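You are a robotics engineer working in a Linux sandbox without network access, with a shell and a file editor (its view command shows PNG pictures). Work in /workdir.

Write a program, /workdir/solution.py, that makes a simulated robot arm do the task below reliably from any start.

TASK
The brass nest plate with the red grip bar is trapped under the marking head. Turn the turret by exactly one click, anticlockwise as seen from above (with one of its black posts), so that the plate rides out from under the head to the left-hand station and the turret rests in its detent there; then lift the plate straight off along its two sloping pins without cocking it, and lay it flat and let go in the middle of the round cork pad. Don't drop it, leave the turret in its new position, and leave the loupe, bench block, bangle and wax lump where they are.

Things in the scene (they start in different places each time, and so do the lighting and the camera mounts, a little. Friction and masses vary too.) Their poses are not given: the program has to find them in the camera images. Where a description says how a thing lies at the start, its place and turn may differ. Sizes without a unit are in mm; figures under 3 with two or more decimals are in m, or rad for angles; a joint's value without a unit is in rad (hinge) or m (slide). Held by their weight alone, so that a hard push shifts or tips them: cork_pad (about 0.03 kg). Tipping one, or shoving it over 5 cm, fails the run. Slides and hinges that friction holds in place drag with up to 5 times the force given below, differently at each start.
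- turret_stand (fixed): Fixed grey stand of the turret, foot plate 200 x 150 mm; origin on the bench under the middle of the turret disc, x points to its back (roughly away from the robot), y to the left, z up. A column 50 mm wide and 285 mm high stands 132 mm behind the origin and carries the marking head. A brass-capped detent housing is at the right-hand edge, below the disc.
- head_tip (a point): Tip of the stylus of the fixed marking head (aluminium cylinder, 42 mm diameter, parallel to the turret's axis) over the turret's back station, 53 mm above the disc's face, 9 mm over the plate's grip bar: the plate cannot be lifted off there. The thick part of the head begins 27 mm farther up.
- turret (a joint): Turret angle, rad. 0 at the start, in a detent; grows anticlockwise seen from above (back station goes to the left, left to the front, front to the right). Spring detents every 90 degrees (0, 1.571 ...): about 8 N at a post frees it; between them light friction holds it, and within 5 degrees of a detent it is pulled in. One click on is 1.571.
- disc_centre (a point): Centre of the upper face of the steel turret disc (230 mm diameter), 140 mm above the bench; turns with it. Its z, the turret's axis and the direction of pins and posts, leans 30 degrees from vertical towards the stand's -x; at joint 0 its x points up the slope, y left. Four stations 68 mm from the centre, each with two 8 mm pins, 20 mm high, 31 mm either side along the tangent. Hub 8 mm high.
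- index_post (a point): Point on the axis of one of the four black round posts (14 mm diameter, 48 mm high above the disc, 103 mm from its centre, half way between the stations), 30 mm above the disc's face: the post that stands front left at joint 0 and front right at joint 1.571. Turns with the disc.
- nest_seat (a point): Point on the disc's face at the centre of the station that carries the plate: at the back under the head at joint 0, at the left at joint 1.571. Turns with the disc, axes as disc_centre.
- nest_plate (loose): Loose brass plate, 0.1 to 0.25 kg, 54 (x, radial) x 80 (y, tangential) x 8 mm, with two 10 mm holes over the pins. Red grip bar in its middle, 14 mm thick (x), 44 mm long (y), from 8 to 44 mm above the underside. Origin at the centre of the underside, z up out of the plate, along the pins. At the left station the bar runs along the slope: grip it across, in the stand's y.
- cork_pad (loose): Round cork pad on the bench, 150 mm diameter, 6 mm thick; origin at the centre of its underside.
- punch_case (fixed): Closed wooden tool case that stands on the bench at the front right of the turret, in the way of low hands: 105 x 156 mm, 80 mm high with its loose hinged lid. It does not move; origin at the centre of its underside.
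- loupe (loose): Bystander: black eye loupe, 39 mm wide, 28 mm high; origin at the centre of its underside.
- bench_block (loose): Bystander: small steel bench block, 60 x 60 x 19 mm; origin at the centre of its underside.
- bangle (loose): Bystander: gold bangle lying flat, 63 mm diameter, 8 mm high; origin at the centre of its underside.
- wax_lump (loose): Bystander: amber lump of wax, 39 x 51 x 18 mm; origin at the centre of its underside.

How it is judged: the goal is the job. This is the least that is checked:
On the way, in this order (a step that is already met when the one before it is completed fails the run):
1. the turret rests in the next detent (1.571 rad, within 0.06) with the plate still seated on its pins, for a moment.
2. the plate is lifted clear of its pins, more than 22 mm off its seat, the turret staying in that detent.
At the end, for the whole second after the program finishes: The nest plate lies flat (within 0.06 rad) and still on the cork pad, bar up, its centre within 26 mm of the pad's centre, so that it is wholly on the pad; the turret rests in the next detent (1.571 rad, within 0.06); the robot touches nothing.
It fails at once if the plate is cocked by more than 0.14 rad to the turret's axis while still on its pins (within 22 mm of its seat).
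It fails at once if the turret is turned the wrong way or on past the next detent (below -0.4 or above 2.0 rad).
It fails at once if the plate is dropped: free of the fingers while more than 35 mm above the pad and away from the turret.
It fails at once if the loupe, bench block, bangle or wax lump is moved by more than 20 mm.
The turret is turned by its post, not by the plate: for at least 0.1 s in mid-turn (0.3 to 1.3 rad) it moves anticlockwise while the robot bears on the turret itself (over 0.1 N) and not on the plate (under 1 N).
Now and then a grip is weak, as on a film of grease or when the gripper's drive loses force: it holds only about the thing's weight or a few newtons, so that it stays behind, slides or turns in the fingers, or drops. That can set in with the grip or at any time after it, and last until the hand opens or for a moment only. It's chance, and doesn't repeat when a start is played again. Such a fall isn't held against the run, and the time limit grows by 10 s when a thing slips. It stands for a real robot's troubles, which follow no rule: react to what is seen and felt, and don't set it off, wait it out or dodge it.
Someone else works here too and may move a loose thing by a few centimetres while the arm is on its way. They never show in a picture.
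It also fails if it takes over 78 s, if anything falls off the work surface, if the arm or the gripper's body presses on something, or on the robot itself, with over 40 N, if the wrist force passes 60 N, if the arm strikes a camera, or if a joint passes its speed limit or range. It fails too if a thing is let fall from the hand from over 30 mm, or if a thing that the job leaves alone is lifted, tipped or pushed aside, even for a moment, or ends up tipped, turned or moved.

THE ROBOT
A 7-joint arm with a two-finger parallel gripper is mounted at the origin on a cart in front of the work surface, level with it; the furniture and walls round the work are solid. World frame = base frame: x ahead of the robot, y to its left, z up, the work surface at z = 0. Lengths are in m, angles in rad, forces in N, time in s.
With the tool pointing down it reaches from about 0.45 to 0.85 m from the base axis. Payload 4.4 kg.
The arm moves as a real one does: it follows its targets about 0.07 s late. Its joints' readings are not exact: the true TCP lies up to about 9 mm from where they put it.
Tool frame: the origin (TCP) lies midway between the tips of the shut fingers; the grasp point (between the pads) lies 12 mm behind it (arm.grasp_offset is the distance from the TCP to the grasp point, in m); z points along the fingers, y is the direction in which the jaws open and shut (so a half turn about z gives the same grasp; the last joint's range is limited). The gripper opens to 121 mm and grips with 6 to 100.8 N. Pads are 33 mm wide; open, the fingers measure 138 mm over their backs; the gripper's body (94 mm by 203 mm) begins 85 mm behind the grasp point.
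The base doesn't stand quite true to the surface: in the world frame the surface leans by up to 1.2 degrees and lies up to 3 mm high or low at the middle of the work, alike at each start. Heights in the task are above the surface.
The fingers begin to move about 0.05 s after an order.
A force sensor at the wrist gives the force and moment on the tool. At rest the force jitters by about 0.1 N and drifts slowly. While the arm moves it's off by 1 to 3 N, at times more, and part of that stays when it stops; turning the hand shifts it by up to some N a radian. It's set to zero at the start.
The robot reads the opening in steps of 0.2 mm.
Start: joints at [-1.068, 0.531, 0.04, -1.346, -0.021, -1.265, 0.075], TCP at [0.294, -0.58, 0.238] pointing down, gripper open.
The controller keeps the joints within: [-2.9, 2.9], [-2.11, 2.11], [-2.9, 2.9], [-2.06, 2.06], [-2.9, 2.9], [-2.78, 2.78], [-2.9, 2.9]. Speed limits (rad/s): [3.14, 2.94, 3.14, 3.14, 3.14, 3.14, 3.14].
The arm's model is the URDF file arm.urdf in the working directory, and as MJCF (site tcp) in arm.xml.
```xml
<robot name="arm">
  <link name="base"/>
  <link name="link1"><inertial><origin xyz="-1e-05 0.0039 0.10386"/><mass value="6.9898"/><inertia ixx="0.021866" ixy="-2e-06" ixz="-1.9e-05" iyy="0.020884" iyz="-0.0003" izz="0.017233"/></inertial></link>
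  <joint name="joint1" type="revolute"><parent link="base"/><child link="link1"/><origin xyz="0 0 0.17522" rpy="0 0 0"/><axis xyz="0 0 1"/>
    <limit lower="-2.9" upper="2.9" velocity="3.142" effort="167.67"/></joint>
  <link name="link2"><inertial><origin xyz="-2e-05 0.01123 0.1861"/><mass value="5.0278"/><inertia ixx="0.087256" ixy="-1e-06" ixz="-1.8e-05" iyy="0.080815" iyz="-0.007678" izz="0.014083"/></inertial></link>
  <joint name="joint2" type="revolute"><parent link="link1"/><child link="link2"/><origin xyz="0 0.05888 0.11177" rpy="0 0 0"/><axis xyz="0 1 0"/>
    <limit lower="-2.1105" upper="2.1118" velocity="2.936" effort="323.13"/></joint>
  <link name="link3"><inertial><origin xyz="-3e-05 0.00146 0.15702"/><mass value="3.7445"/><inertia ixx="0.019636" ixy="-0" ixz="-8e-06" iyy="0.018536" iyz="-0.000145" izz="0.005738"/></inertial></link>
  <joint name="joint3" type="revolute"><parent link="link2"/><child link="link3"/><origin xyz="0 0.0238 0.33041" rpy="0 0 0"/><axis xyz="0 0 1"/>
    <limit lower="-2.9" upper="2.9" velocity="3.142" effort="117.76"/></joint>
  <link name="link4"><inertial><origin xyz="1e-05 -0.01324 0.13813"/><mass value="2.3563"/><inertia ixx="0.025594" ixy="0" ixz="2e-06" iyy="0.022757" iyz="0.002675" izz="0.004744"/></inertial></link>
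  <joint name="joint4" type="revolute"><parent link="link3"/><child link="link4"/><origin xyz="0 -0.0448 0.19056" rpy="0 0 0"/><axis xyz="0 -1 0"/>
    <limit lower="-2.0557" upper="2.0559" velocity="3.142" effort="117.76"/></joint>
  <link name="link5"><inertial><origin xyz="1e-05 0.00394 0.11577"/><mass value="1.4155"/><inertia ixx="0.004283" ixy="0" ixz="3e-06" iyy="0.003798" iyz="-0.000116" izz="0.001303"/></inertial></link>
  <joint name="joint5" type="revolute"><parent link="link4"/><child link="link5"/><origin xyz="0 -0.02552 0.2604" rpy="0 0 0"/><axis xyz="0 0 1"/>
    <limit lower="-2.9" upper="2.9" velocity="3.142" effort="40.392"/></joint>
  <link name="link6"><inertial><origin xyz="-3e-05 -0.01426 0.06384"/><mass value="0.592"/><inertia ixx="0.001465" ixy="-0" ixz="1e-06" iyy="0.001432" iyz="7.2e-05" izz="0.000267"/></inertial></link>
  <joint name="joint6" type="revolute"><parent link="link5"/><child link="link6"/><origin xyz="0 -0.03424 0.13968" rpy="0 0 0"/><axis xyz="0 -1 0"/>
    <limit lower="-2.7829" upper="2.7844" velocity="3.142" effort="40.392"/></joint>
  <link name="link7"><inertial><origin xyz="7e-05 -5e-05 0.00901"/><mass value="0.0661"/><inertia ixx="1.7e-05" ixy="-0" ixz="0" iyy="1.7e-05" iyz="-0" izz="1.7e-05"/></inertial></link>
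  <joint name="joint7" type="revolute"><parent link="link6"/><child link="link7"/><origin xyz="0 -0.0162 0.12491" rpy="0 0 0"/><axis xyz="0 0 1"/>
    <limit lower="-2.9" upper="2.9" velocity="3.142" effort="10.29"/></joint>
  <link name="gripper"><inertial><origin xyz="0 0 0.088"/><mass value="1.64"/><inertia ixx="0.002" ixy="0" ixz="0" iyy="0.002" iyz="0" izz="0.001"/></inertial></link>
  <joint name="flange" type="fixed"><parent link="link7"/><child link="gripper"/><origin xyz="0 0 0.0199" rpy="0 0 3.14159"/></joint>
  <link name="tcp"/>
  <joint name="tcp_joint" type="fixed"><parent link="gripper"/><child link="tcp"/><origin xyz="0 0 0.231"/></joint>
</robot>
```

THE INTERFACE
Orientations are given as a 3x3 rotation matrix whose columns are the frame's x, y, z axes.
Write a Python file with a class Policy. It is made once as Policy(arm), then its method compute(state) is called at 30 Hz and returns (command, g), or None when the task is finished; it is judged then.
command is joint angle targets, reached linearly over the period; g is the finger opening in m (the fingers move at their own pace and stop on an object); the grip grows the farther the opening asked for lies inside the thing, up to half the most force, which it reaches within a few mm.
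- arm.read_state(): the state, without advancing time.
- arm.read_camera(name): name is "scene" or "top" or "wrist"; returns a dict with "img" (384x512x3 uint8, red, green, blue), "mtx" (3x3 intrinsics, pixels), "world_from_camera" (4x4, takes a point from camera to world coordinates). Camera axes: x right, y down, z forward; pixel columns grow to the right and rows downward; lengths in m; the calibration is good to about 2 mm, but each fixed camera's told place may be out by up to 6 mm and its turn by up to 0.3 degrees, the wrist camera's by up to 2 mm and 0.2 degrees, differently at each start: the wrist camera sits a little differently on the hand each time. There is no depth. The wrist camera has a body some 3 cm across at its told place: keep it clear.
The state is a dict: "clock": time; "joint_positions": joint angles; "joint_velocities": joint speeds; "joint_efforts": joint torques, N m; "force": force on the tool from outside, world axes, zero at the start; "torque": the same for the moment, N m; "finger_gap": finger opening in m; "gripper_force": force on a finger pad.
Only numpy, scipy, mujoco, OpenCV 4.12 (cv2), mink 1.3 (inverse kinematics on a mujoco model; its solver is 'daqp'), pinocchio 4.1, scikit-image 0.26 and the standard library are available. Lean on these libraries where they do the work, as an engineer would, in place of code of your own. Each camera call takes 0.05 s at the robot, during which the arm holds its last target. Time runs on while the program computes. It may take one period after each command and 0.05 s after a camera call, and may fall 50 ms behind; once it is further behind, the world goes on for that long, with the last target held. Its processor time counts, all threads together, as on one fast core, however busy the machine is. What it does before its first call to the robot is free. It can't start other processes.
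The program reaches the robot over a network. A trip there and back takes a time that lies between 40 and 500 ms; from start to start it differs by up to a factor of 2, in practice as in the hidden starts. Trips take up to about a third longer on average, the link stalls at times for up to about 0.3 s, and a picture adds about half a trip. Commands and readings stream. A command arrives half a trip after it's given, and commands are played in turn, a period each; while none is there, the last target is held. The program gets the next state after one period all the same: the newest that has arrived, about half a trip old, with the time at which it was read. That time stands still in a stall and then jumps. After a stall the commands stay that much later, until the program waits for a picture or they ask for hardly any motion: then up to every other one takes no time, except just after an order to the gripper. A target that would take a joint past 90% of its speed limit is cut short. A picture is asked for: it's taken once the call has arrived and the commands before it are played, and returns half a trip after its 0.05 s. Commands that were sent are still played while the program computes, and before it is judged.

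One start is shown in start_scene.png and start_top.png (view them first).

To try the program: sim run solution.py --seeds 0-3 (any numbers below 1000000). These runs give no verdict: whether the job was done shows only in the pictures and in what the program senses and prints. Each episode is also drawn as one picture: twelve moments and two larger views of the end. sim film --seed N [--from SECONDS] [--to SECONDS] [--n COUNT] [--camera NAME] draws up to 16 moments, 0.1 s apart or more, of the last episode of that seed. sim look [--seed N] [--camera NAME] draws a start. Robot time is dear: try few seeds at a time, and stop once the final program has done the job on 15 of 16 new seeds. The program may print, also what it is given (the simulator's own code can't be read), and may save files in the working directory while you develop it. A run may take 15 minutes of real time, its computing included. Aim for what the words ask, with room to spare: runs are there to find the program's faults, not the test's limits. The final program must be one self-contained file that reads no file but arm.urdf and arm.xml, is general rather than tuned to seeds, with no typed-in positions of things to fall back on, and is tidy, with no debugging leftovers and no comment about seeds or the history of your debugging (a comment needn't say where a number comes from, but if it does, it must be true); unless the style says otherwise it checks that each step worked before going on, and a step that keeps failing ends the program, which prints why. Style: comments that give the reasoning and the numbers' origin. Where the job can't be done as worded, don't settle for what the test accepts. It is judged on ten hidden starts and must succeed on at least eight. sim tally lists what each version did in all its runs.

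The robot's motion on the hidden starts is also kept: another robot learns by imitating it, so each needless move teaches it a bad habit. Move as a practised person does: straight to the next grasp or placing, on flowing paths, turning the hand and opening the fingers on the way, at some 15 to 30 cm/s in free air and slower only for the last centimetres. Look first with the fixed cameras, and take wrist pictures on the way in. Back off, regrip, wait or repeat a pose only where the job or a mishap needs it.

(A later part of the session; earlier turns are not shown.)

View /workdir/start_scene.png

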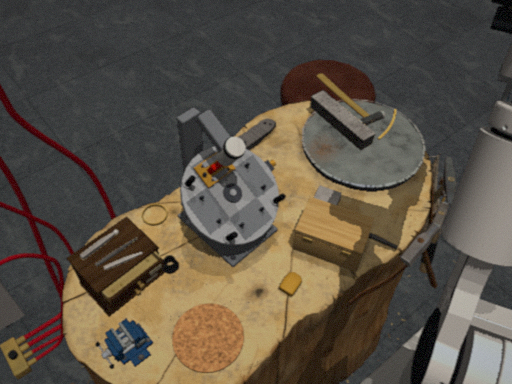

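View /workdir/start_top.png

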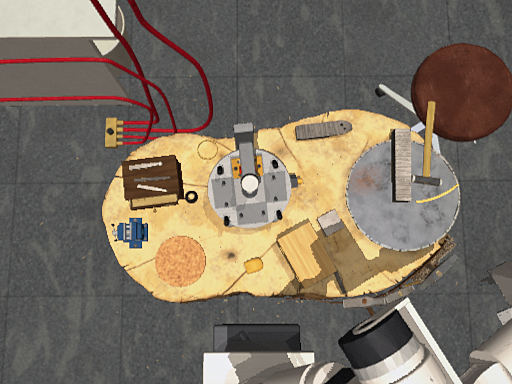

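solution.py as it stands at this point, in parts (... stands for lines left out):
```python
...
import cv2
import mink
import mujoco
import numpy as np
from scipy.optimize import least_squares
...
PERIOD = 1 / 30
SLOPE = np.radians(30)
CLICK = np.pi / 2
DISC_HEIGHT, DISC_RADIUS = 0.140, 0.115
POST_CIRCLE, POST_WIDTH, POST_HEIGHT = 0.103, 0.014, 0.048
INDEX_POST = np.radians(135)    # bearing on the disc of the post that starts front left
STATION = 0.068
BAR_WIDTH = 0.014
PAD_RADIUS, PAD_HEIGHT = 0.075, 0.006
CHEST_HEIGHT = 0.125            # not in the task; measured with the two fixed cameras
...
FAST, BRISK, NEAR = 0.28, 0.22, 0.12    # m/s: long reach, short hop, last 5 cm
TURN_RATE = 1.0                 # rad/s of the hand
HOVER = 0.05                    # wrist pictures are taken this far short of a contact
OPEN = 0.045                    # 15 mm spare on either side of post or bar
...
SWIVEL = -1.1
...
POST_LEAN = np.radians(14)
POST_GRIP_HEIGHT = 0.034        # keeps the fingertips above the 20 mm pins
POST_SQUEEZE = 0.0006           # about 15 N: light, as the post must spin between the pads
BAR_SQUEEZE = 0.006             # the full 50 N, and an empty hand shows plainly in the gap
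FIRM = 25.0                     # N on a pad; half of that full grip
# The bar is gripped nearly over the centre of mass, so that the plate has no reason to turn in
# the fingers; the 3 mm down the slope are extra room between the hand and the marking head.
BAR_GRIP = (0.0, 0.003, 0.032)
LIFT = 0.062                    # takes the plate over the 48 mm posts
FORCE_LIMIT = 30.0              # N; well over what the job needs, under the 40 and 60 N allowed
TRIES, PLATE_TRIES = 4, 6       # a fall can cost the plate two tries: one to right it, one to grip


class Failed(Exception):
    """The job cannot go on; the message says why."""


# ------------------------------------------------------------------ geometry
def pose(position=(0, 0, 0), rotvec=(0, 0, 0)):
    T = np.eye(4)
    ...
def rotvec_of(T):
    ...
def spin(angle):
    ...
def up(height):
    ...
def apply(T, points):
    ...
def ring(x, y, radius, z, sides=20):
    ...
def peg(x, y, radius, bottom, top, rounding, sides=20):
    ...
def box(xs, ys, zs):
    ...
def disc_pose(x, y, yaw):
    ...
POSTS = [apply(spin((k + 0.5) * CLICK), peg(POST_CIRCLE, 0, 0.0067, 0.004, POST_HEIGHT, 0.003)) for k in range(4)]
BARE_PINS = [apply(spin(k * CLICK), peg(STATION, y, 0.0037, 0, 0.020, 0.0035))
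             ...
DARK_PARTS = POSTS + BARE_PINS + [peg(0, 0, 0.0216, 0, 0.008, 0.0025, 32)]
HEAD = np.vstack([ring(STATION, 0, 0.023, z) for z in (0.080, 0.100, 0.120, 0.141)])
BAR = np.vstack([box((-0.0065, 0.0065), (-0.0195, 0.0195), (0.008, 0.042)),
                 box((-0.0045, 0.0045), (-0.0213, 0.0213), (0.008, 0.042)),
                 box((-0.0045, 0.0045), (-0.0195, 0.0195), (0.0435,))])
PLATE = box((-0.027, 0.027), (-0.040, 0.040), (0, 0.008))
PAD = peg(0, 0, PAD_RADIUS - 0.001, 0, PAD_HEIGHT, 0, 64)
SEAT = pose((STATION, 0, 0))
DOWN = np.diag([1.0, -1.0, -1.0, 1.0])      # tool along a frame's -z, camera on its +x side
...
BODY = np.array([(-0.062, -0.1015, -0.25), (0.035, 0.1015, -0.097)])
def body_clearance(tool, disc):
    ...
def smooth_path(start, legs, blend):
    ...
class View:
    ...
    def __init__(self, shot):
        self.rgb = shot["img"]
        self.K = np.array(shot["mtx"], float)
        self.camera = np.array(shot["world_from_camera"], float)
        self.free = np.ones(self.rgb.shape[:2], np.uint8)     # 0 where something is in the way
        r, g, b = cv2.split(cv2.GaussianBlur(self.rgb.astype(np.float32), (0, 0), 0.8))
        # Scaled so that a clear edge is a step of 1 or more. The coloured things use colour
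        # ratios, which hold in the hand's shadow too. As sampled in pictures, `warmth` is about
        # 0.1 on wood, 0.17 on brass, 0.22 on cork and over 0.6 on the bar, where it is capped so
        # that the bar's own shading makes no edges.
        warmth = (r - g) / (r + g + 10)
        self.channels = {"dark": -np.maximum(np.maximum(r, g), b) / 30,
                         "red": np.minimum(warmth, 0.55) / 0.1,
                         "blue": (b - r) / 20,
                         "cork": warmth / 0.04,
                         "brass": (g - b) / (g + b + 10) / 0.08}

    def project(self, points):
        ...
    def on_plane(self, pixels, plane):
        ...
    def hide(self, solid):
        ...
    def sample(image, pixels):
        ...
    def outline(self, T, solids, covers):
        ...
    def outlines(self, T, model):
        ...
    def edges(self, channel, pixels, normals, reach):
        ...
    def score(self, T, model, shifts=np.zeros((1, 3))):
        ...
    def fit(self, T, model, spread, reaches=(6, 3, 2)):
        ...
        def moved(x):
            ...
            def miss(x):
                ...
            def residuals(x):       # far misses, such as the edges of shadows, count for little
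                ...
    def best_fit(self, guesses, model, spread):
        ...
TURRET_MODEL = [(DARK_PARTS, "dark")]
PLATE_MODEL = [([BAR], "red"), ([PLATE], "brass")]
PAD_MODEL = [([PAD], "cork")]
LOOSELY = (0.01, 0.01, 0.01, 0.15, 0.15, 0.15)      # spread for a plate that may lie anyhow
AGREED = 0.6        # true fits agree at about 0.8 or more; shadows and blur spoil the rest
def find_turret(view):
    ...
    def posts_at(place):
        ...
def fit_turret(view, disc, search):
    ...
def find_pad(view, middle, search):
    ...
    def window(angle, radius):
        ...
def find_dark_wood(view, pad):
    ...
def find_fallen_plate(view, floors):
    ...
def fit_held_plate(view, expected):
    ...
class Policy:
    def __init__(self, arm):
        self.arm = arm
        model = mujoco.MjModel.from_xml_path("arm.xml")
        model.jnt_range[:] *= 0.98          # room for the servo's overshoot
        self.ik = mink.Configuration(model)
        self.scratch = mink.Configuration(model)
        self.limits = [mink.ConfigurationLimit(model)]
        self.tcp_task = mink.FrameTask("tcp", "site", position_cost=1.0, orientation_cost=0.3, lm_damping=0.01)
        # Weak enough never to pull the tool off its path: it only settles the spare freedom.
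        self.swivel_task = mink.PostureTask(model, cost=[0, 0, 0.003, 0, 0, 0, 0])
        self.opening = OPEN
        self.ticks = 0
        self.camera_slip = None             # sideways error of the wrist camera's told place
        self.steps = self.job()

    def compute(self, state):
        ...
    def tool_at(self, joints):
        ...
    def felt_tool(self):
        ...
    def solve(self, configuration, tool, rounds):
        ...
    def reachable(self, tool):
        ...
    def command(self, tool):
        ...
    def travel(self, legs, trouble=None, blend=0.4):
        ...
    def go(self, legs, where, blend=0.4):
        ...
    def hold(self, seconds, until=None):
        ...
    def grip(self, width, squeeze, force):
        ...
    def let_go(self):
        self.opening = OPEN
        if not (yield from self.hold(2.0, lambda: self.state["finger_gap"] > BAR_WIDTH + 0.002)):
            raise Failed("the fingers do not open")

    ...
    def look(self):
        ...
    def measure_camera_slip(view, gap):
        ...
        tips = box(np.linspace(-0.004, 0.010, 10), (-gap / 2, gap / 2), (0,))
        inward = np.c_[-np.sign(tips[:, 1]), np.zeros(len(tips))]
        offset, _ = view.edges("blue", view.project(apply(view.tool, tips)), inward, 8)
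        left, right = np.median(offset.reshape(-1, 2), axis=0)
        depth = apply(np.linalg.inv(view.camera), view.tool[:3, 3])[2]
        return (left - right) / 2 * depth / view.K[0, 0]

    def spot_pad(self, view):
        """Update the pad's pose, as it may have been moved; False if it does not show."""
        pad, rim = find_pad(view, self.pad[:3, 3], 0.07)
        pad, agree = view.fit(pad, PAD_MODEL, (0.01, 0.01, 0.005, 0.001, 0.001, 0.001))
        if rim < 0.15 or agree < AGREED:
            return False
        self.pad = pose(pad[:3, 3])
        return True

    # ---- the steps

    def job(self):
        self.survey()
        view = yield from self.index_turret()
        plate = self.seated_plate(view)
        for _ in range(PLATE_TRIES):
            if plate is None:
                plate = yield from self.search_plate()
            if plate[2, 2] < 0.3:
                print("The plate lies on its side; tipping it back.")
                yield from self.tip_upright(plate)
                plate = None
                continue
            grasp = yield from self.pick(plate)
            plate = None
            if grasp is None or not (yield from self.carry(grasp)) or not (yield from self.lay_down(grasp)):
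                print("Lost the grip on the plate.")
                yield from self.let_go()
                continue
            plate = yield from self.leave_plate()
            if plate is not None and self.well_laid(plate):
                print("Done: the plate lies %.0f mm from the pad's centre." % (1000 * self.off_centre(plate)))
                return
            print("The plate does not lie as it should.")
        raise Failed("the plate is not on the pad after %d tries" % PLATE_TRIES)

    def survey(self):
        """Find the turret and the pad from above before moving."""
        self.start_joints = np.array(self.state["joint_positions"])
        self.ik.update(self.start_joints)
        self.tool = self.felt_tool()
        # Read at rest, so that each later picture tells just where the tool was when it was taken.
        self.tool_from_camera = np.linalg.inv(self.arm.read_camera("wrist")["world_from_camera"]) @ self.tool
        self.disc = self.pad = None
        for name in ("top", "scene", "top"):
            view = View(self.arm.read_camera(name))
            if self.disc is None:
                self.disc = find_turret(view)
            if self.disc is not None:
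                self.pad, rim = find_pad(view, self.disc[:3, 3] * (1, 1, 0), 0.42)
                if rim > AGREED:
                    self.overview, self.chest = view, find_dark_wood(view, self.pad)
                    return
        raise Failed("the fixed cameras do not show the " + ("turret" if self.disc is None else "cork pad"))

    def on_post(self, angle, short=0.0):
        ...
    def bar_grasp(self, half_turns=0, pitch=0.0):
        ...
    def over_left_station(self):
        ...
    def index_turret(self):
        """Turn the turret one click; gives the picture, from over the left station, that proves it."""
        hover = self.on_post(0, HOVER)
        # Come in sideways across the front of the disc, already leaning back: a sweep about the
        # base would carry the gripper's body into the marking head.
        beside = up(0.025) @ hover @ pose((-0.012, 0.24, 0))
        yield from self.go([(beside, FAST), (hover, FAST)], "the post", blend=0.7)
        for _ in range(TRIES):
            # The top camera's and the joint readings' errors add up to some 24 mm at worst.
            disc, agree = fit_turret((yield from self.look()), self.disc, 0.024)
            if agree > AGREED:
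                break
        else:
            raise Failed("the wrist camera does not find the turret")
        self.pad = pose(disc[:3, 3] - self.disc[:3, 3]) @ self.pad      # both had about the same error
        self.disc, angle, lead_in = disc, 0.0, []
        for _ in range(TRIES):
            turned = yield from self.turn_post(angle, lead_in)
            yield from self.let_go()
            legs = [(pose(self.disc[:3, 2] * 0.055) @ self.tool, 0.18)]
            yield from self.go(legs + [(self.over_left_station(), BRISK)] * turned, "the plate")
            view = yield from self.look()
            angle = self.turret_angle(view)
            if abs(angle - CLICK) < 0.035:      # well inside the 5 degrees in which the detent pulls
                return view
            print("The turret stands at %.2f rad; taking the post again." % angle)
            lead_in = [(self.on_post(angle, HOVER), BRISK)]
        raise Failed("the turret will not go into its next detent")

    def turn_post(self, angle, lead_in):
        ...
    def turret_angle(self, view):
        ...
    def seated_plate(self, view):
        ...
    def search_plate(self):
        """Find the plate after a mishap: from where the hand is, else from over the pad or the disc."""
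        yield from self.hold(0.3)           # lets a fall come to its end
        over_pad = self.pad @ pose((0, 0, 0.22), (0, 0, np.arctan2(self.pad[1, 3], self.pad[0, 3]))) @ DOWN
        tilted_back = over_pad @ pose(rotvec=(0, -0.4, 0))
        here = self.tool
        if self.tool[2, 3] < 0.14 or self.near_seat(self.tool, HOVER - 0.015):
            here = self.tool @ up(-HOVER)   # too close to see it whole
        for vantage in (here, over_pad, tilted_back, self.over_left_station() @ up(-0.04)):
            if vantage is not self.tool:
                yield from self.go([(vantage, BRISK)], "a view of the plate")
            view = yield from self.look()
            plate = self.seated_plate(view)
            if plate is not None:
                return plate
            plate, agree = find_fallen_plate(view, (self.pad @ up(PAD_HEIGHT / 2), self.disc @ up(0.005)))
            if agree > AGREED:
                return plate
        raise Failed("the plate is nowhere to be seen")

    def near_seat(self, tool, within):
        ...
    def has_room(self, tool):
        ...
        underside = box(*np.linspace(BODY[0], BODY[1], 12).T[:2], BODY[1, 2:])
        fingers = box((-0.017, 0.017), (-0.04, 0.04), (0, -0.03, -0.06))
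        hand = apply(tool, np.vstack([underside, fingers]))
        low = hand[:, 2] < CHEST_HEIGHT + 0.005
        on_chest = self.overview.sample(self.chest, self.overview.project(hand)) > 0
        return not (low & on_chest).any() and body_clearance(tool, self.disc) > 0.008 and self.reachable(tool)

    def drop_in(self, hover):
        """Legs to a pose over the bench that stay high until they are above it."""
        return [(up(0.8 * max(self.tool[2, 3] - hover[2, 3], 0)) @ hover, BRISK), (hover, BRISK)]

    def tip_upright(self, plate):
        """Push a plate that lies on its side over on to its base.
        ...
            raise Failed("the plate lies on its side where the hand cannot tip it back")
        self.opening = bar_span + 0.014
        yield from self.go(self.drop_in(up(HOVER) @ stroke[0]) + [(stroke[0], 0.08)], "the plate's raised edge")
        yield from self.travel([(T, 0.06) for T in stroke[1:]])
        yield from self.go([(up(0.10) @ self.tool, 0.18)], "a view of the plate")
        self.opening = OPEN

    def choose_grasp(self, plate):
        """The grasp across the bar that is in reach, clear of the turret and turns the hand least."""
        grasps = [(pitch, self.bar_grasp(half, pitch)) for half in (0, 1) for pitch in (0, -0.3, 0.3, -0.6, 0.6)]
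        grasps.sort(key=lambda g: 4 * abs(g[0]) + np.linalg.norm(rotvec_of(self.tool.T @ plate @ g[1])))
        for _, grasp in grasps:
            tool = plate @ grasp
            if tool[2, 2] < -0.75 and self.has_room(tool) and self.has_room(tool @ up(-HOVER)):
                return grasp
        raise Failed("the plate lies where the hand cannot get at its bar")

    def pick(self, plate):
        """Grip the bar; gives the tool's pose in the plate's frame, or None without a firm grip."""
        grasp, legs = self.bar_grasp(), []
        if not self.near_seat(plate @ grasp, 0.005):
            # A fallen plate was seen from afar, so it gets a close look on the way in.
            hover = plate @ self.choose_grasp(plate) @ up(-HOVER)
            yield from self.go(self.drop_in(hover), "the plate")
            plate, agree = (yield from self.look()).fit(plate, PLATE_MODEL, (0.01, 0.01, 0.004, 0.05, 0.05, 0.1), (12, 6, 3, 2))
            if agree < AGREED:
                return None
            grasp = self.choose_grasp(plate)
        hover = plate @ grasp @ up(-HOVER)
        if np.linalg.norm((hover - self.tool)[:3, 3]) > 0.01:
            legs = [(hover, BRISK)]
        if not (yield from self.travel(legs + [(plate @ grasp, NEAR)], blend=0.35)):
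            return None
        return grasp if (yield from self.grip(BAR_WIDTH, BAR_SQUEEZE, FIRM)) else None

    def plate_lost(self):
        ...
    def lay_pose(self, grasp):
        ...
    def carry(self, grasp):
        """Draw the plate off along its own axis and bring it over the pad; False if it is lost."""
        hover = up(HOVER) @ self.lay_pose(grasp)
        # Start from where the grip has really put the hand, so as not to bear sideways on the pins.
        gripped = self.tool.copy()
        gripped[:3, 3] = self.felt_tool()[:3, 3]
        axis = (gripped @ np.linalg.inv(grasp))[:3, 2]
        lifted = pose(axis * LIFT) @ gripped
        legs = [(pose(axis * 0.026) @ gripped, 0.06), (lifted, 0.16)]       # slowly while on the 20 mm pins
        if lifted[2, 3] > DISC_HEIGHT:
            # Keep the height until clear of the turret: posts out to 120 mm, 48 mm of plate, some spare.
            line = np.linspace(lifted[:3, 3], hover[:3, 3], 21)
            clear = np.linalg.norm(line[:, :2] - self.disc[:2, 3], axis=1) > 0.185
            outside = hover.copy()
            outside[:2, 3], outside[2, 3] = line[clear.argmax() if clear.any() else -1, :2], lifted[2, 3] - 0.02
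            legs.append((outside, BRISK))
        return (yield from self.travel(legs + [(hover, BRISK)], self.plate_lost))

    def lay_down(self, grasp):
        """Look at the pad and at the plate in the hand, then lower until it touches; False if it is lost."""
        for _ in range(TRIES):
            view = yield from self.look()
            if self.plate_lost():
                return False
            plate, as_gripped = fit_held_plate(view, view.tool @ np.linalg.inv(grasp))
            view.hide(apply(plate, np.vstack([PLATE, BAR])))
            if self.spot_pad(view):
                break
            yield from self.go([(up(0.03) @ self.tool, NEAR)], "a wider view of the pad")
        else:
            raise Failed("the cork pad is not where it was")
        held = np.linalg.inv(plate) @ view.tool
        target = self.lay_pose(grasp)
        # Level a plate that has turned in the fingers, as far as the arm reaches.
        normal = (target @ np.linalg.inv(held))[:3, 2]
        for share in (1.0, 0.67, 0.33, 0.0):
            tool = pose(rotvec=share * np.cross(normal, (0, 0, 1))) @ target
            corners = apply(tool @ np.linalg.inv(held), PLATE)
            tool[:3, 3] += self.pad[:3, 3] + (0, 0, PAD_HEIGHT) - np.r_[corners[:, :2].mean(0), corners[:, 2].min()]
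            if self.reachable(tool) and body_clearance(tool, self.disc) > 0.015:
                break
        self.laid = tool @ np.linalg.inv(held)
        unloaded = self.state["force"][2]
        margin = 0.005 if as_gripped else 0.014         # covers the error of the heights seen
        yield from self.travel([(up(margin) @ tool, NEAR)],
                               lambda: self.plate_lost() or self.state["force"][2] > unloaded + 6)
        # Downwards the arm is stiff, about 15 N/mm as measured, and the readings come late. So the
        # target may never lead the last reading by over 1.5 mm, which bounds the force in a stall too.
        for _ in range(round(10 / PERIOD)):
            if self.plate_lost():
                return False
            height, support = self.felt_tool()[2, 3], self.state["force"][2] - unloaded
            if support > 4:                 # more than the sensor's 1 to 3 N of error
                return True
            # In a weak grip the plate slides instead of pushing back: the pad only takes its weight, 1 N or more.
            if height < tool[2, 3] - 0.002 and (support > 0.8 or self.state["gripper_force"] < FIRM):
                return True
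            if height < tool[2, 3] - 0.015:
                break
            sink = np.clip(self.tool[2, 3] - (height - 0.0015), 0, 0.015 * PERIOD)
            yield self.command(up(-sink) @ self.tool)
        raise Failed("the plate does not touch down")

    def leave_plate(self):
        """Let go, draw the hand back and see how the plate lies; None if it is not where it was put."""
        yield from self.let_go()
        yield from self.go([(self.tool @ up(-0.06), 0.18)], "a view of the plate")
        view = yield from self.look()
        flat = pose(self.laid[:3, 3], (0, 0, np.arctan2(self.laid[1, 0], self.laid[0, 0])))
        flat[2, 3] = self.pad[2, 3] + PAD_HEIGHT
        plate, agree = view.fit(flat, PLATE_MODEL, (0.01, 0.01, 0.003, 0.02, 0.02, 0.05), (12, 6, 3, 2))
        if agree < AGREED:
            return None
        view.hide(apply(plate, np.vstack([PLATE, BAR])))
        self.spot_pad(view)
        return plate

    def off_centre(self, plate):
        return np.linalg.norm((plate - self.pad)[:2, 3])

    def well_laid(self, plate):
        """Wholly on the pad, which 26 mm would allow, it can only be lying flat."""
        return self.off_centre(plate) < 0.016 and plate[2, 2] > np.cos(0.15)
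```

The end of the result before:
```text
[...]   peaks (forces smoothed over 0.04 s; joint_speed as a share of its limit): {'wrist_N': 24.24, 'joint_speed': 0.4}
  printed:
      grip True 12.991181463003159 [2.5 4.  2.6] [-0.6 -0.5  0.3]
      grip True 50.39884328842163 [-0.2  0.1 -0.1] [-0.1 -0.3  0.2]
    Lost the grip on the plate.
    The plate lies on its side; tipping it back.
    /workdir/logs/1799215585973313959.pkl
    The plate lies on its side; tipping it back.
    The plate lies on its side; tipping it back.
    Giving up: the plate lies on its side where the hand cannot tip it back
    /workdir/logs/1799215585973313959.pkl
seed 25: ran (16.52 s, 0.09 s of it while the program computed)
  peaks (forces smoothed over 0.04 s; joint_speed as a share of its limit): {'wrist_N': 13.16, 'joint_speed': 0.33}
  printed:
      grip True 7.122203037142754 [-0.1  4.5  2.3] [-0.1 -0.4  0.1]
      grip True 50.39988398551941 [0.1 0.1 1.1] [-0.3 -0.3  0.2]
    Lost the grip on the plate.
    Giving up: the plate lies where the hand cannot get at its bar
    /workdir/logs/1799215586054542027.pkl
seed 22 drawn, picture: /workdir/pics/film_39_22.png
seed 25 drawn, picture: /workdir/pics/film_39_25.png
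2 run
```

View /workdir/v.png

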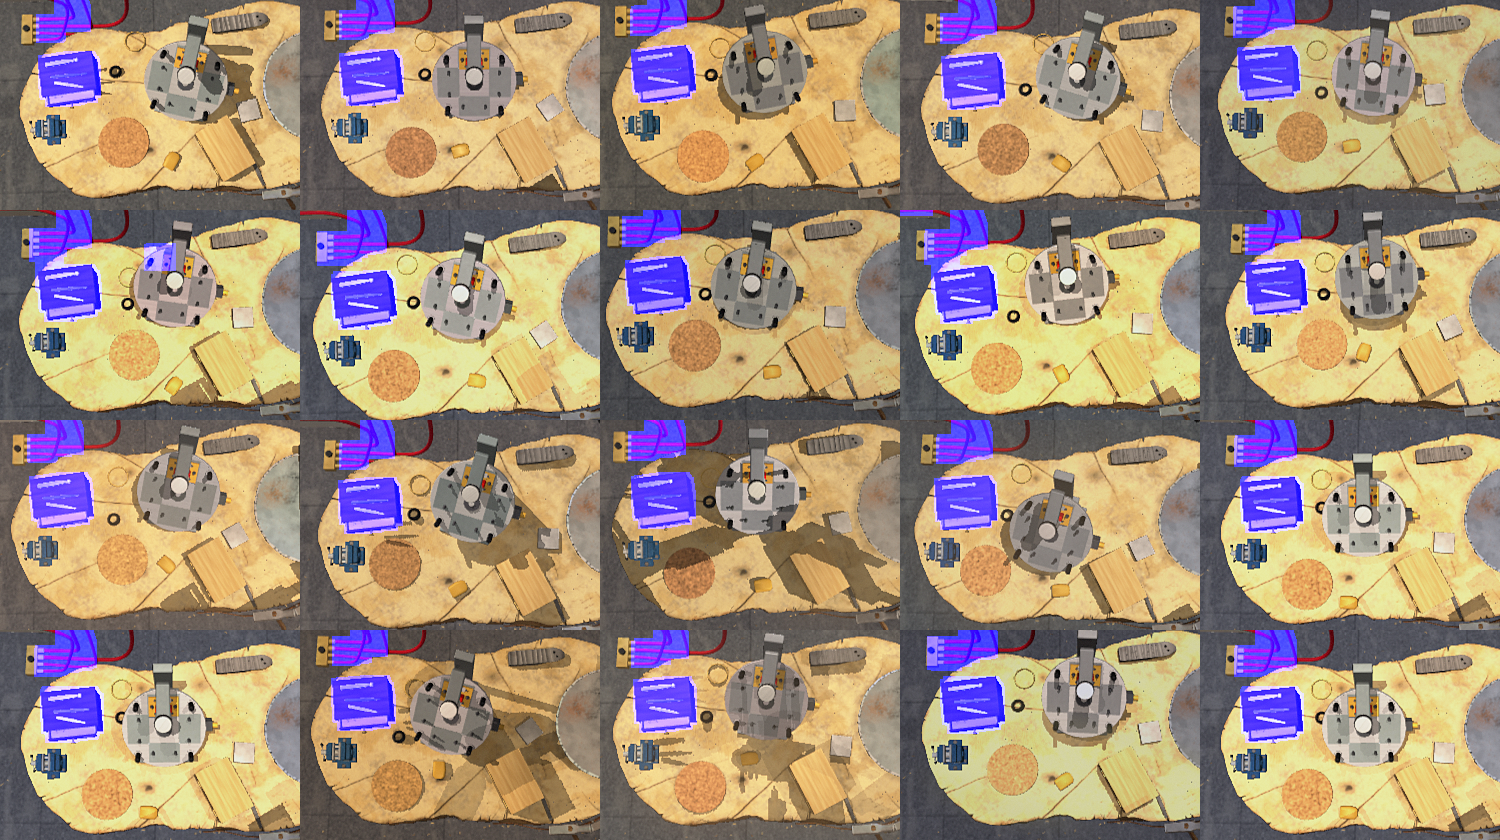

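```bash
cd /workdir; python3 - <<'E'
s=open('solution.py').read()
def rep(a,b):
    global s
    assert s.count(a)==1,a
    s=s.replace(a,b)
def cut(a,b,new=''):
    global s
    i=s.index(a);j=s.index(b);s=s[:i]+new+s[j:]
cut("    def drop_in(self","    def choose_grasp")
rep('''            yield from self.go(self.drop_in(hover), "the plate")
''','''            high = up(0.8 * max(self.tool[2, 3] - hover[2, 3], 0)) @ hover
            yield from self.go([(high, BRISK), (hover, BRISK)], "the plate")
''')
rep("TRIES, PLATE_TRIES = 4, 6       # a fall can cost the plate two tries: one to right it, one to grip\n","TRIES = 4\n")
cut("    def job(self):","    def survey(self):",'''    def job(self):
        self.survey()
        view = yield from self.index_turret()
        plate = self.seated_plate(view)
        for tries in range(TRIES + 1):
            if plate is None:
                plate = yield from self.search_plate()
            # The task allows 26 mm. Wholly on the pad and bar up, the plate can only be lying flat.
            off_centre = np.linalg.norm((plate - self.pad)[:2, 3])
            if off_centre < 0.016 and plate[2, 2] > np.cos(0.15):
                print("Done: the plate lies %.0f mm from the pad's centre." % (1000 * off_centre))
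                return
            if tries < TRIES:
                plate = yield from self.move_plate(plate)
        raise Failed("the plate is not on the pad after %d tries" % TRIES)

    def move_plate(self, plate):
        """One try at getting the plate on to the pad; gives its new pose, or None if that is unknown."""
        grasp = yield from self.pick(plate)
        if grasp is not None and (yield from self.carry(grasp)) and (yield from self.lay_down(grasp)):
            return (yield from self.leave_plate())
        print("No hold on the plate; looking for it again.")
        yield from self.let_go()
        return None

''')
s=s[:s.index("\n    def off_centre")]
rep('''            if agree > AGREED:
                return plate
        raise Failed("the plate is nowhere''','''            if agree > AGREED:
                self.spot_pad(view, plate)
                return plate
        raise Failed("the plate is nowhere''')
rep('''    def spot_pad(self, view):
        """Update the pad's pose, as it may have been moved; False if it does not show."""
''','''    def spot_pad(self, view, plate):
        """Update the pad's pose, as it may have been moved; False if it does not show round the plate."""
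        view.hide(apply(plate, np.vstack([PLATE, BAR])))
''')
rep('''            view.hide(apply(plate, np.vstack([PLATE, BAR])))
            if self.spot_pad(view):''','''            if self.spot_pad(view, plate):''')
rep('''        view.hide(apply(plate, np.vstack([PLATE, BAR])))
        self.spot_pad(view)
''','''        self.spot_pad(view, plate)
''')
rep('''turns the hand least."""
''','''turns the hand least."""
        if plate[2, 2] < 0.3:
            raise Failed("the plate has fallen on its side, and no grasp of the bar can set it upright")
''')
rep('''        return (yield from self.travel(legs + [(hover, BRISK)], self.plate_lost))
''','''        if (yield from self.travel(legs + [(hover, BRISK)], self.plate_lost)):
            return True
        # A plate that jams on its pins can be let go and gripped afresh; one in mid-air cannot.
        if not self.plate_lost() and not self.near_seat(self.felt_tool(), 0.02):
            raise Failed("bumped into something while carrying the plate")
        return False
''')
rep('''            yield from self.go(legs + [(self.over_left_station(), BRISK)] * turned, "the plate")
''','''            if turned:
                legs.append((self.over_left_station(), BRISK))
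            yield from self.go(legs, "a view of the turret")
''')
rep('''        self.opening = OPEN
        self.ticks = 0
        self.camera_slip = None             # sideways error of the wrist camera's told place
''','''        self.state = self.start_joints = None
        self.tool, self.opening, self.ticks = None, OPEN, 0     # the last command, and their count
        self.tool_from_camera = None
        self.camera_slip = None             # sideways error of the wrist camera's told place
        self.disc = self.turned = None      # the disc's pose at turret angle 0, and as last seen
        self.pad = self.laid = None         # the pad's pose, and where the plate is to lie on it
        self.overview = self.chest = None   # the first picture, and the chest's mask in it
''')
rep("        self.disc = self.pad = None\n","")
rep('''        self.free = np.ones(self.rgb.shape[:2], np.uint8)     # 0 where something is in the way
''','''        self.tool = None                                      # for wrist pictures, the tool's pose
        self.free = np.ones(self.rgb.shape[:2], np.uint8)     # 0 where something is in the way
''')
open('solution.py','w').write(s)
E
cat > offl.py <<'E'
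import solution as S, itertools
from solution import *
class Arm: grasp_offset=.012
def dist(T,P,lo,hi):
    L=apply(np.linalg.inv(T),P);return np.linalg.norm(L-np.clip(L,lo,hi),axis=1).min()
for (x,y,yaw),pad in itertools.product([(.585,0,0),(.585,.05,.35),(.585,-.04,-.35),(.65,-.04,.35),(.65,.05,-.35)],[(.36,.19),(.49,.23),(.43,.11)]):
    p=Policy(Arm());p.disc=D=disc_pose(x,y,yaw);p.turned=D@spin(CLICK);p.pad=pose((*pad,0))
    if np.hypot(pad[0]-x,pad[1]-y)<.18: continue
    q=np.array([-1.068,0.531,0.04,-1.346,-0.021,-1.265,0.075]);p.start_joints=q;p.ik.update(q);p.tool=p.tool_at(q);g=p.bar_grasp()
    def job():
        h=p.on_post(0,HOVER);yield from p.go([(up(0.025)@h@pose((-0.012,0.24,0)),FAST),(h,FAST)],'',.7)
        yield from p.go([(p.on_post(a),.1) for a in np.linspace(0,CLICK,19)],'')
        yield from p.go([(pose(D[:3,2]*.055)@p.tool,.18),(p.over_left_station(),BRISK)],'');yield from p.go([(p.turned@SEAT@g,NEAR)],'');p.k=1
        yield from p.carry(g);yield from p.go([(p.lay_pose(g),NEAR)],'')
    p.steps=job();p.k=0;Q=[];cb=[];cp=[1];ob=apply(D,np.vstack(POSTS+[ring(0,0,.115,0,90)]))
    while (r:=p.compute(dict(joint_positions=q,finger_gap=.014,gripper_force=50,force=np.zeros(3)))):
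        q=r[0];Q.append(q);cb.append(body_clearance(p.tool,D))
        if p.k and not p.near_seat(p.tool,.055): cp.append(dist(p.tool@np.linalg.inv(g),ob,PLATE.min(0),PLATE.max(0)))
    Q=np.array(Q);print((x,y,yaw),pad,'q4 %.2f q3 %.2f v %.2f body %.0f plate %.0f'%(Q[:,3].min(),Q[:,2].min(),np.abs(np.diff(Q,axis=0)).max()*30,min(cb)*1e3,min(cp)*1e3))
E
python3 offl.py; sed -n '/^class Policy/,$p' solution.py
```

```text
(0.585, 0, 0) (0.36, 0.19) q4 -1.99 q3 -1.10 v 1.30 body 13 plate 24
(0.585, 0, 0) (0.49, 0.23) q4 -1.97 q3 -1.10 v 1.48 body 13 plate 24
(0.585, 0, 0) (0.43, 0.11) q4 -1.97 q3 -1.10 v 1.23 body 13 plate 20
(0.585, 0.05, 0.35) (0.36, 0.19) q4 -1.99 q3 -1.10 v 1.64 body 13 plate 24
(0.585, 0.05, 0.35) (0.49, 0.23) q4 -1.98 q3 -1.10 v 2.13 body 13 plate 26
(0.585, -0.04, -0.35) (0.36, 0.19) q4 -1.99 q3 -1.10 v 1.30 body 13 plate 24
(0.585, -0.04, -0.35) (0.49, 0.23) q4 -1.96 q3 -1.10 v 1.48 body 13 plate 24
(0.585, -0.04, -0.35) (0.43, 0.11) q4 -1.96 q3 -1.10 v 1.17 body 13 plate 24
(0.65, -0.04, 0.35) (0.36, 0.19) q4 -1.99 q3 -1.10 v 1.46 body 13 plate 25
(0.65, -0.04, 0.35) (0.49, 0.23) q4 -1.83 q3 -1.10 v 1.54 body 13 plate 26
(0.65, -0.04, 0.35) (0.43, 0.11) q4 -1.90 q3 -1.10 v 1.44 body 13 plate 24
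(0.65, 0.05, -0.35) (0.36, 0.19) q4 -1.99 q3 -1.10 v 1.12 body 13 plate 24
(0.65, 0.05, -0.35) (0.49, 0.23) q4 -1.84 q3 -1.10 v 1.20 body 13 plate 24
(0.65, 0.05, -0.35) (0.43, 0.11) q4 -1.90 q3 -1.10 v 1.12 body 13 plate 24
class Policy:
    def __init__(self, arm):
        self.arm = arm
        model = mujoco.MjModel.from_xml_path("arm.xml")
        model.jnt_range[:] *= 0.98          # room for the servo's overshoot
        self.ik = mink.Configuration(model)
        self.scratch = mink.Configuration(model)
        self.limits = [mink.ConfigurationLimit(model)]
        self.tcp_task = mink.FrameTask("tcp", "site", position_cost=1.0, orientation_cost=0.3, lm_damping=0.01)
        # Weak enough never to pull the tool off its path: it only settles the spare freedom.
        self.swivel_task = mink.PostureTask(model, cost=[0, 0, 0.003, 0, 0, 0, 0])
        self.state = self.start_joints = None
        self.tool, self.opening, self.ticks = None, OPEN, 0     # the last command, and their count
        self.tool_from_camera = None
        self.camera_slip = None             # sideways error of the wrist camera's told place
        self.disc = self.turned = None      # the disc's pose at turret angle 0, and as last seen
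        self.pad = self.laid = None         # the pad's pose, and where the plate is to lie on it
        self.overview = self.chest = None   # the first picture, and the chest's mask in it
        self.steps = self.job()

    def compute(self, state):
        self.state = state
        try:
            return next(self.steps, None)
        except Failed as why:
            print("Giving up:", why)
            return None

    # ---- moving

    def tool_at(self, joints):
        self.scratch.update(joints)
        return self.scratch.get_transform_frame_to_world("tcp", "site").as_matrix()

    def felt_tool(self):
        return self.tool_at(self.state["joint_positions"])

    def solve(self, configuration, tool, rounds):
        self.tcp_task.set_target(mink.SE3.from_matrix(tool))
        for _ in range(rounds):
            step = mink.solve_ik(configuration, [self.tcp_task, self.swivel_task], 1.0, "daqp", 1e-8, limits=self.limits)
            configuration.integrate_inplace(step, 1.0)
        return configuration.q.copy()

    def reachable(self, tool):
        self.scratch.update(self.ik.q)
        return np.abs(self.tool_at(self.solve(self.scratch, tool, 15)) - tool).max() < 0.001

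    def command(self, tool):
        self.tool = tool
        self.ticks += 1
        swung = 0.5 - 0.5 * np.cos(np.pi * min(self.ticks * PERIOD / 2.4, 1))    # during the first reach
        self.swivel_task.set_target(self.start_joints + swung * (SWIVEL - self.start_joints))
        joints = self.solve(self.ik, tool, 3)
        if np.linalg.norm(self.tool_at(joints)[:3, 3] - tool[:3, 3]) > 0.01:
            raise Failed("the path leaves the arm's reach")
        return joints, self.opening

    def travel(self, legs, trouble=None, blend=0.4):
        """Follow the legs. Stops and gives False on `trouble()` or on bumping into something."""
        limit = max(FORCE_LIMIT, np.linalg.norm(self.state["force"]) + 5)    # lets it back out of a bump
        for tool in smooth_path(self.tool, legs, blend):
            if np.linalg.norm(self.state["force"]) > limit:
                yield self.command(self.felt_tool())        # staying where it really is takes the load off
                return False
            if trouble and trouble():
                return False
            yield self.command(tool)
        return True

    def go(self, legs, where, blend=0.4):
        """Travel through what should be free air."""
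        if not (yield from self.travel(legs, blend=blend)):
            raise Failed("bumped into something on the way to " + where)

    def hold(self, seconds, until=None):
        for _ in range(round(seconds / PERIOD)):
            if until and until():
                return True
            yield self.command(self.tool)
        return False

    def grip(self, width, squeeze, force):
        """Shut on a thing of that width; True once it is felt between the pads with that force."""
        self.opening = width - squeeze
        return (yield from self.hold(1.5, lambda: self.state["gripper_force"] > force
                                     and abs(self.state["finger_gap"] - width) < 0.002))

    def let_go(self):
        self.opening = OPEN
        if not (yield from self.hold(2.0, lambda: self.state["finger_gap"] > BAR_WIDTH + 0.002)):
            raise Failed("the fingers do not open")

    # ---- looking

    def look(self):
        """A wrist picture with the hand and the marking head masked out."""
        yield from self.hold(0.1)           # the arm runs 0.07 s behind its targets
        view = View(self.arm.read_camera("wrist"))
        self.state = self.arm.read_state()
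        view.tool = view.camera @ self.tool_from_camera
        gap = self.state["finger_gap"]
        if self.camera_slip is None:
            self.camera_slip = self.measure_camera_slip(view, gap)
        view.camera[:3, 3] -= view.tool[:3, 1] * self.camera_slip
        # The hand as it shows in the pictures: its body fills the rows from about 257 down, and
        # the fingers thicken from 8 mm at the tip to about 22 mm at the root.
        view.free[253:] = 0
        for side in (-1, 1):
            inner, tip, root = side * (gap / 2 + np.array([0, 0.008, 0.022]))
            view.hide(apply(view.tool, np.vstack([box((-0.017, 0.017), (inner, tip), (0,)),
                                                  box((-0.019, 0.019), (inner, root), (-0.09,))])))
        head = apply(self.disc, HEAD)
        if apply(np.linalg.inv(view.camera), head)[:, 2].min() > 0.03:      # in front of the lens
            view.hide(head)
        return view

    @staticmethod
    def measure_camera_slip(view, gap):
        """The camera may sit 2 mm off but the pins allow 1 mm, so the blue pads' tips set it right."""
        tips = box(np.linspace(-0.004, 0.010, 10), (-gap / 2, gap / 2), (0,))
        inward = np.c_[-np.sign(tips[:, 1]), np.zeros(len(tips))]
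        offset, _ = view.edges("blue", view.project(apply(view.tool, tips)), inward, 8)
        left, right = np.median(offset.reshape(-1, 2), axis=0)
        depth = apply(np.linalg.inv(view.camera), view.tool[:3, 3])[2]
        return (left - right) / 2 * depth / view.K[0, 0]

    def spot_pad(self, view, plate):
        """Update the pad's pose, as it may have been moved; False if it does not show round the plate."""
        view.hide(apply(plate, np.vstack([PLATE, BAR])))
        pad, rim = find_pad(view, self.pad[:3, 3], 0.07)
        pad, agree = view.fit(pad, PAD_MODEL, (0.01, 0.01, 0.005, 0.001, 0.001, 0.001))
        if rim < 0.15 or agree < AGREED:
            return False
        self.pad = pose(pad[:3, 3])
        return True

    # ---- the steps

    def job(self):
        self.survey()
        view = yield from self.index_turret()
        plate = self.seated_plate(view)
        for tries in range(TRIES + 1):
            if plate is None:
                plate = yield from self.search_plate()
            # The task allows 26 mm. Wholly on the pad and bar up, the plate can only be lying flat.
            off_centre = np.linalg.norm((plate - self.pad)[:2, 3])
            if off_centre < 0.016 and plate[2, 2] > np.cos(0.15):
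                print("Done: the plate lies %.0f mm from the pad's centre." % (1000 * off_centre))
                return
            if tries < TRIES:
                plate = yield from self.move_plate(plate)
        raise Failed("the plate is not on the pad after %d tries" % TRIES)

    def move_plate(self, plate):
        """One try at getting the plate on to the pad; gives its new pose, or None if that is unknown."""
        grasp = yield from self.pick(plate)
        if grasp is not None and (yield from self.carry(grasp)) and (yield from self.lay_down(grasp)):
            return (yield from self.leave_plate())
        print("No hold on the plate; looking for it again.")
        yield from self.let_go()
        return None

    def survey(self):
        """Find the turret and the pad from above before moving."""
        self.start_joints = np.array(self.state["joint_positions"])
        self.ik.update(self.start_joints)
        self.tool = self.felt_tool()
        # Read at rest, so that each later picture tells just where the tool was when it was taken.
        self.tool_from_camera = np.linalg.inv(self.arm.read_camera("wrist")["world_from_camera"]) @ self.tool
        for name in ("top", "scene", "top"):
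            view = View(self.arm.read_camera(name))
            if self.disc is None:
                self.disc = find_turret(view)
            if self.disc is not None:
                self.pad, rim = find_pad(view, self.disc[:3, 3] * (1, 1, 0), 0.42)
                if rim > AGREED:
                    self.overview, self.chest = view, find_dark_wood(view, self.pad)
                    return
        raise Failed("the fixed cameras do not show the " + ("turret" if self.disc is None else "cork pad"))

    def on_post(self, angle, short=0.0):
        """Tool pose on the index post at that turret angle, or `short` of it.

        The jaws stay along the stand's y for the whole turn: the leaning post then always lies
        flat against both pads, and a path error merely slides it along them.
        """
        bearing = INDEX_POST + angle
        place = (POST_CIRCLE * np.cos(bearing), POST_CIRCLE * np.sin(bearing), POST_GRIP_HEIGHT)
        return self.disc @ pose(place, (0, SLOPE - POST_LEAN, 0)) @ DOWN @ up(self.arm.grasp_offset - short)

    def bar_grasp(self, half_turns=0, pitch=0.0):
        """Tool pose in the plate's frame, jaws across the bar."""
        return (spin(np.pi * half_turns) @ pose(BAR_GRIP) @ spin(-CLICK) @ pose(rotvec=(0, pitch, 0))
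                @ DOWN @ up(self.arm.grasp_offset))

    def over_left_station(self):
        return self.disc @ spin(CLICK) @ SEAT @ up(HOVER) @ self.bar_grasp()

    def index_turret(self):
        """Turn the turret one click; gives the picture, from over the left station, that proves it."""
        hover = self.on_post(0, HOVER)
        # Come in sideways across the front of the disc, already leaning back: a sweep about the
        # base would carry the gripper's body into the marking head.
        beside = up(0.025) @ hover @ pose((-0.012, 0.24, 0))
        yield from self.go([(beside, FAST), (hover, FAST)], "the post", blend=0.7)
        for _ in range(TRIES):
            # The top camera's and the joint readings' errors add up to some 24 mm at worst.
            disc, agree = fit_turret((yield from self.look()), self.disc, 0.024)
            if agree > AGREED:
                break
        else:
            raise Failed("the wrist camera does not find the turret")
        self.pad = pose(disc[:3, 3] - self.disc[:3, 3]) @ self.pad      # both had about the same error
        self.disc, angle, lead_in = disc, 0.0, []
        for _ in range(TRIES):
            turned = yield from self.turn_post(angle, lead_in)
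            yield from self.let_go()
            legs = [(pose(self.disc[:3, 2] * 0.055) @ self.tool, 0.18)]
            if turned:
                legs.append((self.over_left_station(), BRISK))
            yield from self.go(legs, "a view of the turret")
            view = yield from self.look()
            angle = self.turret_angle(view)
            if abs(angle - CLICK) < 0.035:      # well inside the 5 degrees in which the detent pulls
                return view
            print("The turret stands at %.2f rad; taking the post again." % angle)
            lead_in = [(self.on_post(angle, HOVER), BRISK)]
        raise Failed("the turret will not go into its next detent")

    def turn_post(self, angle, lead_in):
        """Take the post at that turret angle and lead it round to the detent; False if it got away."""
        if not (yield from self.travel(lead_in + [(self.on_post(angle), NEAR)], blend=0.35)):
            return False
        if not (yield from self.grip(POST_WIDTH, POST_SQUEEZE, 1.0)):
            return False
        arc = [(self.on_post(a), 0.10) for a in np.linspace(angle, CLICK, 19)[1:]]
        # A weak grip shows as the post prising the fingers apart.
        return (yield from self.travel(arc, lambda: self.state["finger_gap"] > POST_WIDTH + 0.005, blend=0.5))

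    def turret_angle(self, view):
        """The turret's angle. The posts repeat every click, so the red bar tells the clicks apart."""
        model = TURRET_MODEL + [([apply(SEAT, BAR)], "red")]
        spread = (0.003, 0.003, 0.003, 0.003, 0.003, 0.03)
        self.turned, agree = view.fit(self.disc @ spin(CLICK), model, spread, (8, 5, 3, 2))
        if agree < AGREED:
            guess = max((self.disc @ spin(a) for a in np.arange(-0.2, 1.9, 0.025)), key=lambda T: view.score(T, model)[0])
            self.turned, agree = view.fit(guess, TURRET_MODEL, spread, (8, 5, 3, 2))
        if agree < AGREED:
            raise Failed("the turret's angle cannot be made out")
        return rotvec_of(np.linalg.inv(self.disc) @ self.turned)[2]

    def seated_plate(self, view):
        """The plate's pose if it is on its pins at the left station, where it has 1 mm of play."""
        plate, agree = view.fit(self.turned @ SEAT, PLATE_MODEL, (0.002, 0.002, 0.0003, 0.001, 0.001, 0.02))
        return plate if agree > AGREED else None

    def search_plate(self):
        """Find the plate after a mishap: from where the hand is, else from over the pad or the disc."""
        yield from self.hold(0.3)           # lets a fall come to its end
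        over_pad = self.pad @ pose((0, 0, 0.22), (0, 0, np.arctan2(self.pad[1, 3], self.pad[0, 3]))) @ DOWN
        tilted_back = over_pad @ pose(rotvec=(0, -0.4, 0))
        here = self.tool
        if self.tool[2, 3] < 0.14 or self.near_seat(self.tool, HOVER - 0.015):
            here = self.tool @ up(-HOVER)   # too close to see it whole
        for vantage in (here, over_pad, tilted_back, self.over_left_station() @ up(-0.04)):
            if vantage is not self.tool:
                yield from self.go([(vantage, BRISK)], "a view of the plate")
            view = yield from self.look()
            plate = self.seated_plate(view)
            if plate is not None:
                return plate
            plate, agree = find_fallen_plate(view, (self.pad @ up(PAD_HEIGHT / 2), self.disc @ up(0.005)))
            if agree > AGREED:
                self.spot_pad(view, plate)
                return plate
        raise Failed("the plate is nowhere to be seen")

    def near_seat(self, tool, within):
        return np.linalg.norm((self.turned @ SEAT @ self.bar_grasp() - tool)[:3, 3]) < within

    def has_room(self, tool):
        """Whether a pose at a fallen plate is in reach and clear of the turret and the tall chest."""
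        underside = box(*np.linspace(BODY[0], BODY[1], 12).T[:2], BODY[1, 2:])
        fingers = box((-0.017, 0.017), (-0.04, 0.04), (0, -0.03, -0.06))
        hand = apply(tool, np.vstack([underside, fingers]))
        low = hand[:, 2] < CHEST_HEIGHT + 0.005
        on_chest = self.overview.sample(self.chest, self.overview.project(hand)) > 0
        return not (low & on_chest).any() and body_clearance(tool, self.disc) > 0.008 and self.reachable(tool)

    def choose_grasp(self, plate):
        """The grasp across the bar that is in reach, clear of the turret and turns the hand least."""
        if plate[2, 2] < 0.3:
            raise Failed("the plate has fallen on its side, and no grasp of the bar can set it upright")
        grasps = [(pitch, self.bar_grasp(half, pitch)) for half in (0, 1) for pitch in (0, -0.3, 0.3, -0.6, 0.6)]
        grasps.sort(key=lambda g: 4 * abs(g[0]) + np.linalg.norm(rotvec_of(self.tool.T @ plate @ g[1])))
        for _, grasp in grasps:
            tool = plate @ grasp
            if tool[2, 2] < -0.75 and self.has_room(tool) and self.has_room(tool @ up(-HOVER)):
                return grasp
        raise Failed("the plate lies where the hand cannot get at its bar")

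    def pick(self, plate):
        """Grip the bar; gives the tool's pose in the plate's frame, or None without a firm grip."""
        grasp, legs = self.bar_grasp(), []
        if not self.near_seat(plate @ grasp, 0.005):
            # A fallen plate was seen from afar, so it gets a close look on the way in.
            hover = plate @ self.choose_grasp(plate) @ up(-HOVER)
            high = up(0.8 * max(self.tool[2, 3] - hover[2, 3], 0)) @ hover
            yield from self.go([(high, BRISK), (hover, BRISK)], "the plate")
            plate, agree = (yield from self.look()).fit(plate, PLATE_MODEL, (0.01, 0.01, 0.004, 0.05, 0.05, 0.1), (12, 6, 3, 2))
            if agree < AGREED:
                return None
            grasp = self.choose_grasp(plate)
        hover = plate @ grasp @ up(-HOVER)
        if np.linalg.norm((hover - self.tool)[:3, 3]) > 0.01:
            legs = [(hover, BRISK)]
        if not (yield from self.travel(legs + [(plate @ grasp, NEAR)], blend=0.35)):
            return None
        return grasp if (yield from self.grip(BAR_WIDTH, BAR_SQUEEZE, FIRM)) else None

    def plate_lost(self):
        return self.state["finger_gap"] < BAR_WIDTH - 0.003

    def lay_pose(self, grasp):
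        """Tool pose that lays the plate flat mid-pad, turning the hand no more than the turret's nearness asks."""
        plate = self.tool @ np.linalg.inv(grasp)
        yaw = np.arctan2(plate[1, 0], plate[0, 0])
        for turn in sorted(np.arange(-10, 11) * 0.2, key=abs):
            tool = self.pad @ pose((0, 0, PAD_HEIGHT), (0, 0, yaw + turn)) @ grasp
            if body_clearance(tool, self.disc) > 0.025 and self.reachable(tool) and self.reachable(up(HOVER) @ tool):
                return tool
        raise Failed("there is no way to bring the plate flat on to the pad")

    def carry(self, grasp):
        """Draw the plate off along its own axis and bring it over the pad; False if it is lost."""
        hover = up(HOVER) @ self.lay_pose(grasp)
        # Start from where the grip has really put the hand, so as not to bear sideways on the pins.
        gripped = self.tool.copy()
        gripped[:3, 3] = self.felt_tool()[:3, 3]
        axis = (gripped @ np.linalg.inv(grasp))[:3, 2]
        lifted = pose(axis * LIFT) @ gripped
        legs = [(pose(axis * 0.026) @ gripped, 0.06), (lifted, 0.16)]       # slowly while on the 20 mm pins
        if lifted[2, 3] > DISC_HEIGHT:
            # Keep the height until clear of the turret: posts out to 120 mm, 48 mm of plate, some spare.
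            line = np.linspace(lifted[:3, 3], hover[:3, 3], 21)
            clear = np.linalg.norm(line[:, :2] - self.disc[:2, 3], axis=1) > 0.185
            outside = hover.copy()
            outside[:2, 3], outside[2, 3] = line[clear.argmax() if clear.any() else -1, :2], lifted[2, 3] - 0.02
            legs.append((outside, BRISK))
        if (yield from self.travel(legs + [(hover, BRISK)], self.plate_lost)):
            return True
        # A plate that jams on its pins can be let go and gripped afresh; one in mid-air cannot.
        if not self.plate_lost() and not self.near_seat(self.felt_tool(), 0.02):
            raise Failed("bumped into something while carrying the plate")
        return False

    def lay_down(self, grasp):
        """Look at the pad and at the plate in the hand, then lower until it touches; False if it is lost."""
        for _ in range(TRIES):
            view = yield from self.look()
            if self.plate_lost():
                return False
            plate, as_gripped = fit_held_plate(view, view.tool @ np.linalg.inv(grasp))
            if self.spot_pad(view, plate):
                break
            yield from self.go([(up(0.03) @ self.tool, NEAR)], "a wider view of the pad")
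        else:
            raise Failed("the cork pad is not where it was")
        held = np.linalg.inv(plate) @ view.tool
        target = self.lay_pose(grasp)
        # Level a plate that has turned in the fingers, as far as the arm reaches.
        normal = (target @ np.linalg.inv(held))[:3, 2]
        for share in (1.0, 0.67, 0.33, 0.0):
            tool = pose(rotvec=share * np.cross(normal, (0, 0, 1))) @ target
            corners = apply(tool @ np.linalg.inv(held), PLATE)
            tool[:3, 3] += self.pad[:3, 3] + (0, 0, PAD_HEIGHT) - np.r_[corners[:, :2].mean(0), corners[:, 2].min()]
            if self.reachable(tool) and body_clearance(tool, self.disc) > 0.015:
                break
        self.laid = tool @ np.linalg.inv(held)
        unloaded = self.state["force"][2]
        margin = 0.005 if as_gripped else 0.014         # covers the error of the heights seen
        yield from self.travel([(up(margin) @ tool, NEAR)],
                               lambda: self.plate_lost() or self.state["force"][2] > unloaded + 6)
        # Downwards the arm is stiff, about 15 N/mm as measured, and the readings come late. So the
        # target may never lead the last reading by over 1.5 mm, which bounds the force in a stall too.
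        for _ in range(round(10 / PERIOD)):
            if self.plate_lost():
                return False
            height, support = self.felt_tool()[2, 3], self.state["force"][2] - unloaded
            if support > 4:                 # more than the sensor's 1 to 3 N of error
                return True
            # In a weak grip the plate slides instead of pushing back: the pad only takes its weight, 1 N or more.
            if height < tool[2, 3] - 0.002 and (support > 0.8 or self.state["gripper_force"] < FIRM):
                return True
            if height < tool[2, 3] - 0.015:
                break
            sink = np.clip(self.tool[2, 3] - (height - 0.0015), 0, 0.015 * PERIOD)
            yield self.command(up(-sink) @ self.tool)
        raise Failed("the plate does not touch down")

    def leave_plate(self):
        """Let go, draw the hand back and see how the plate lies; None if it is not where it was put."""
        yield from self.let_go()
        yield from self.go([(self.tool @ up(-0.06), 0.18)], "a view of the plate")
        view = yield from self.look()
        flat = pose(self.laid[:3, 3], (0, 0, np.arctan2(self.laid[1, 0], self.laid[0, 0])))
        flat[2, 3] = self.pad[2, 3] + PAD_HEIGHT
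        plate, agree = view.fit(flat, PLATE_MODEL, (0.01, 0.01, 0.003, 0.02, 0.02, 0.05), (12, 6, 3, 2))
        if agree < AGREED:
            return None
        self.spot_pad(view, plate)
        return plate
```

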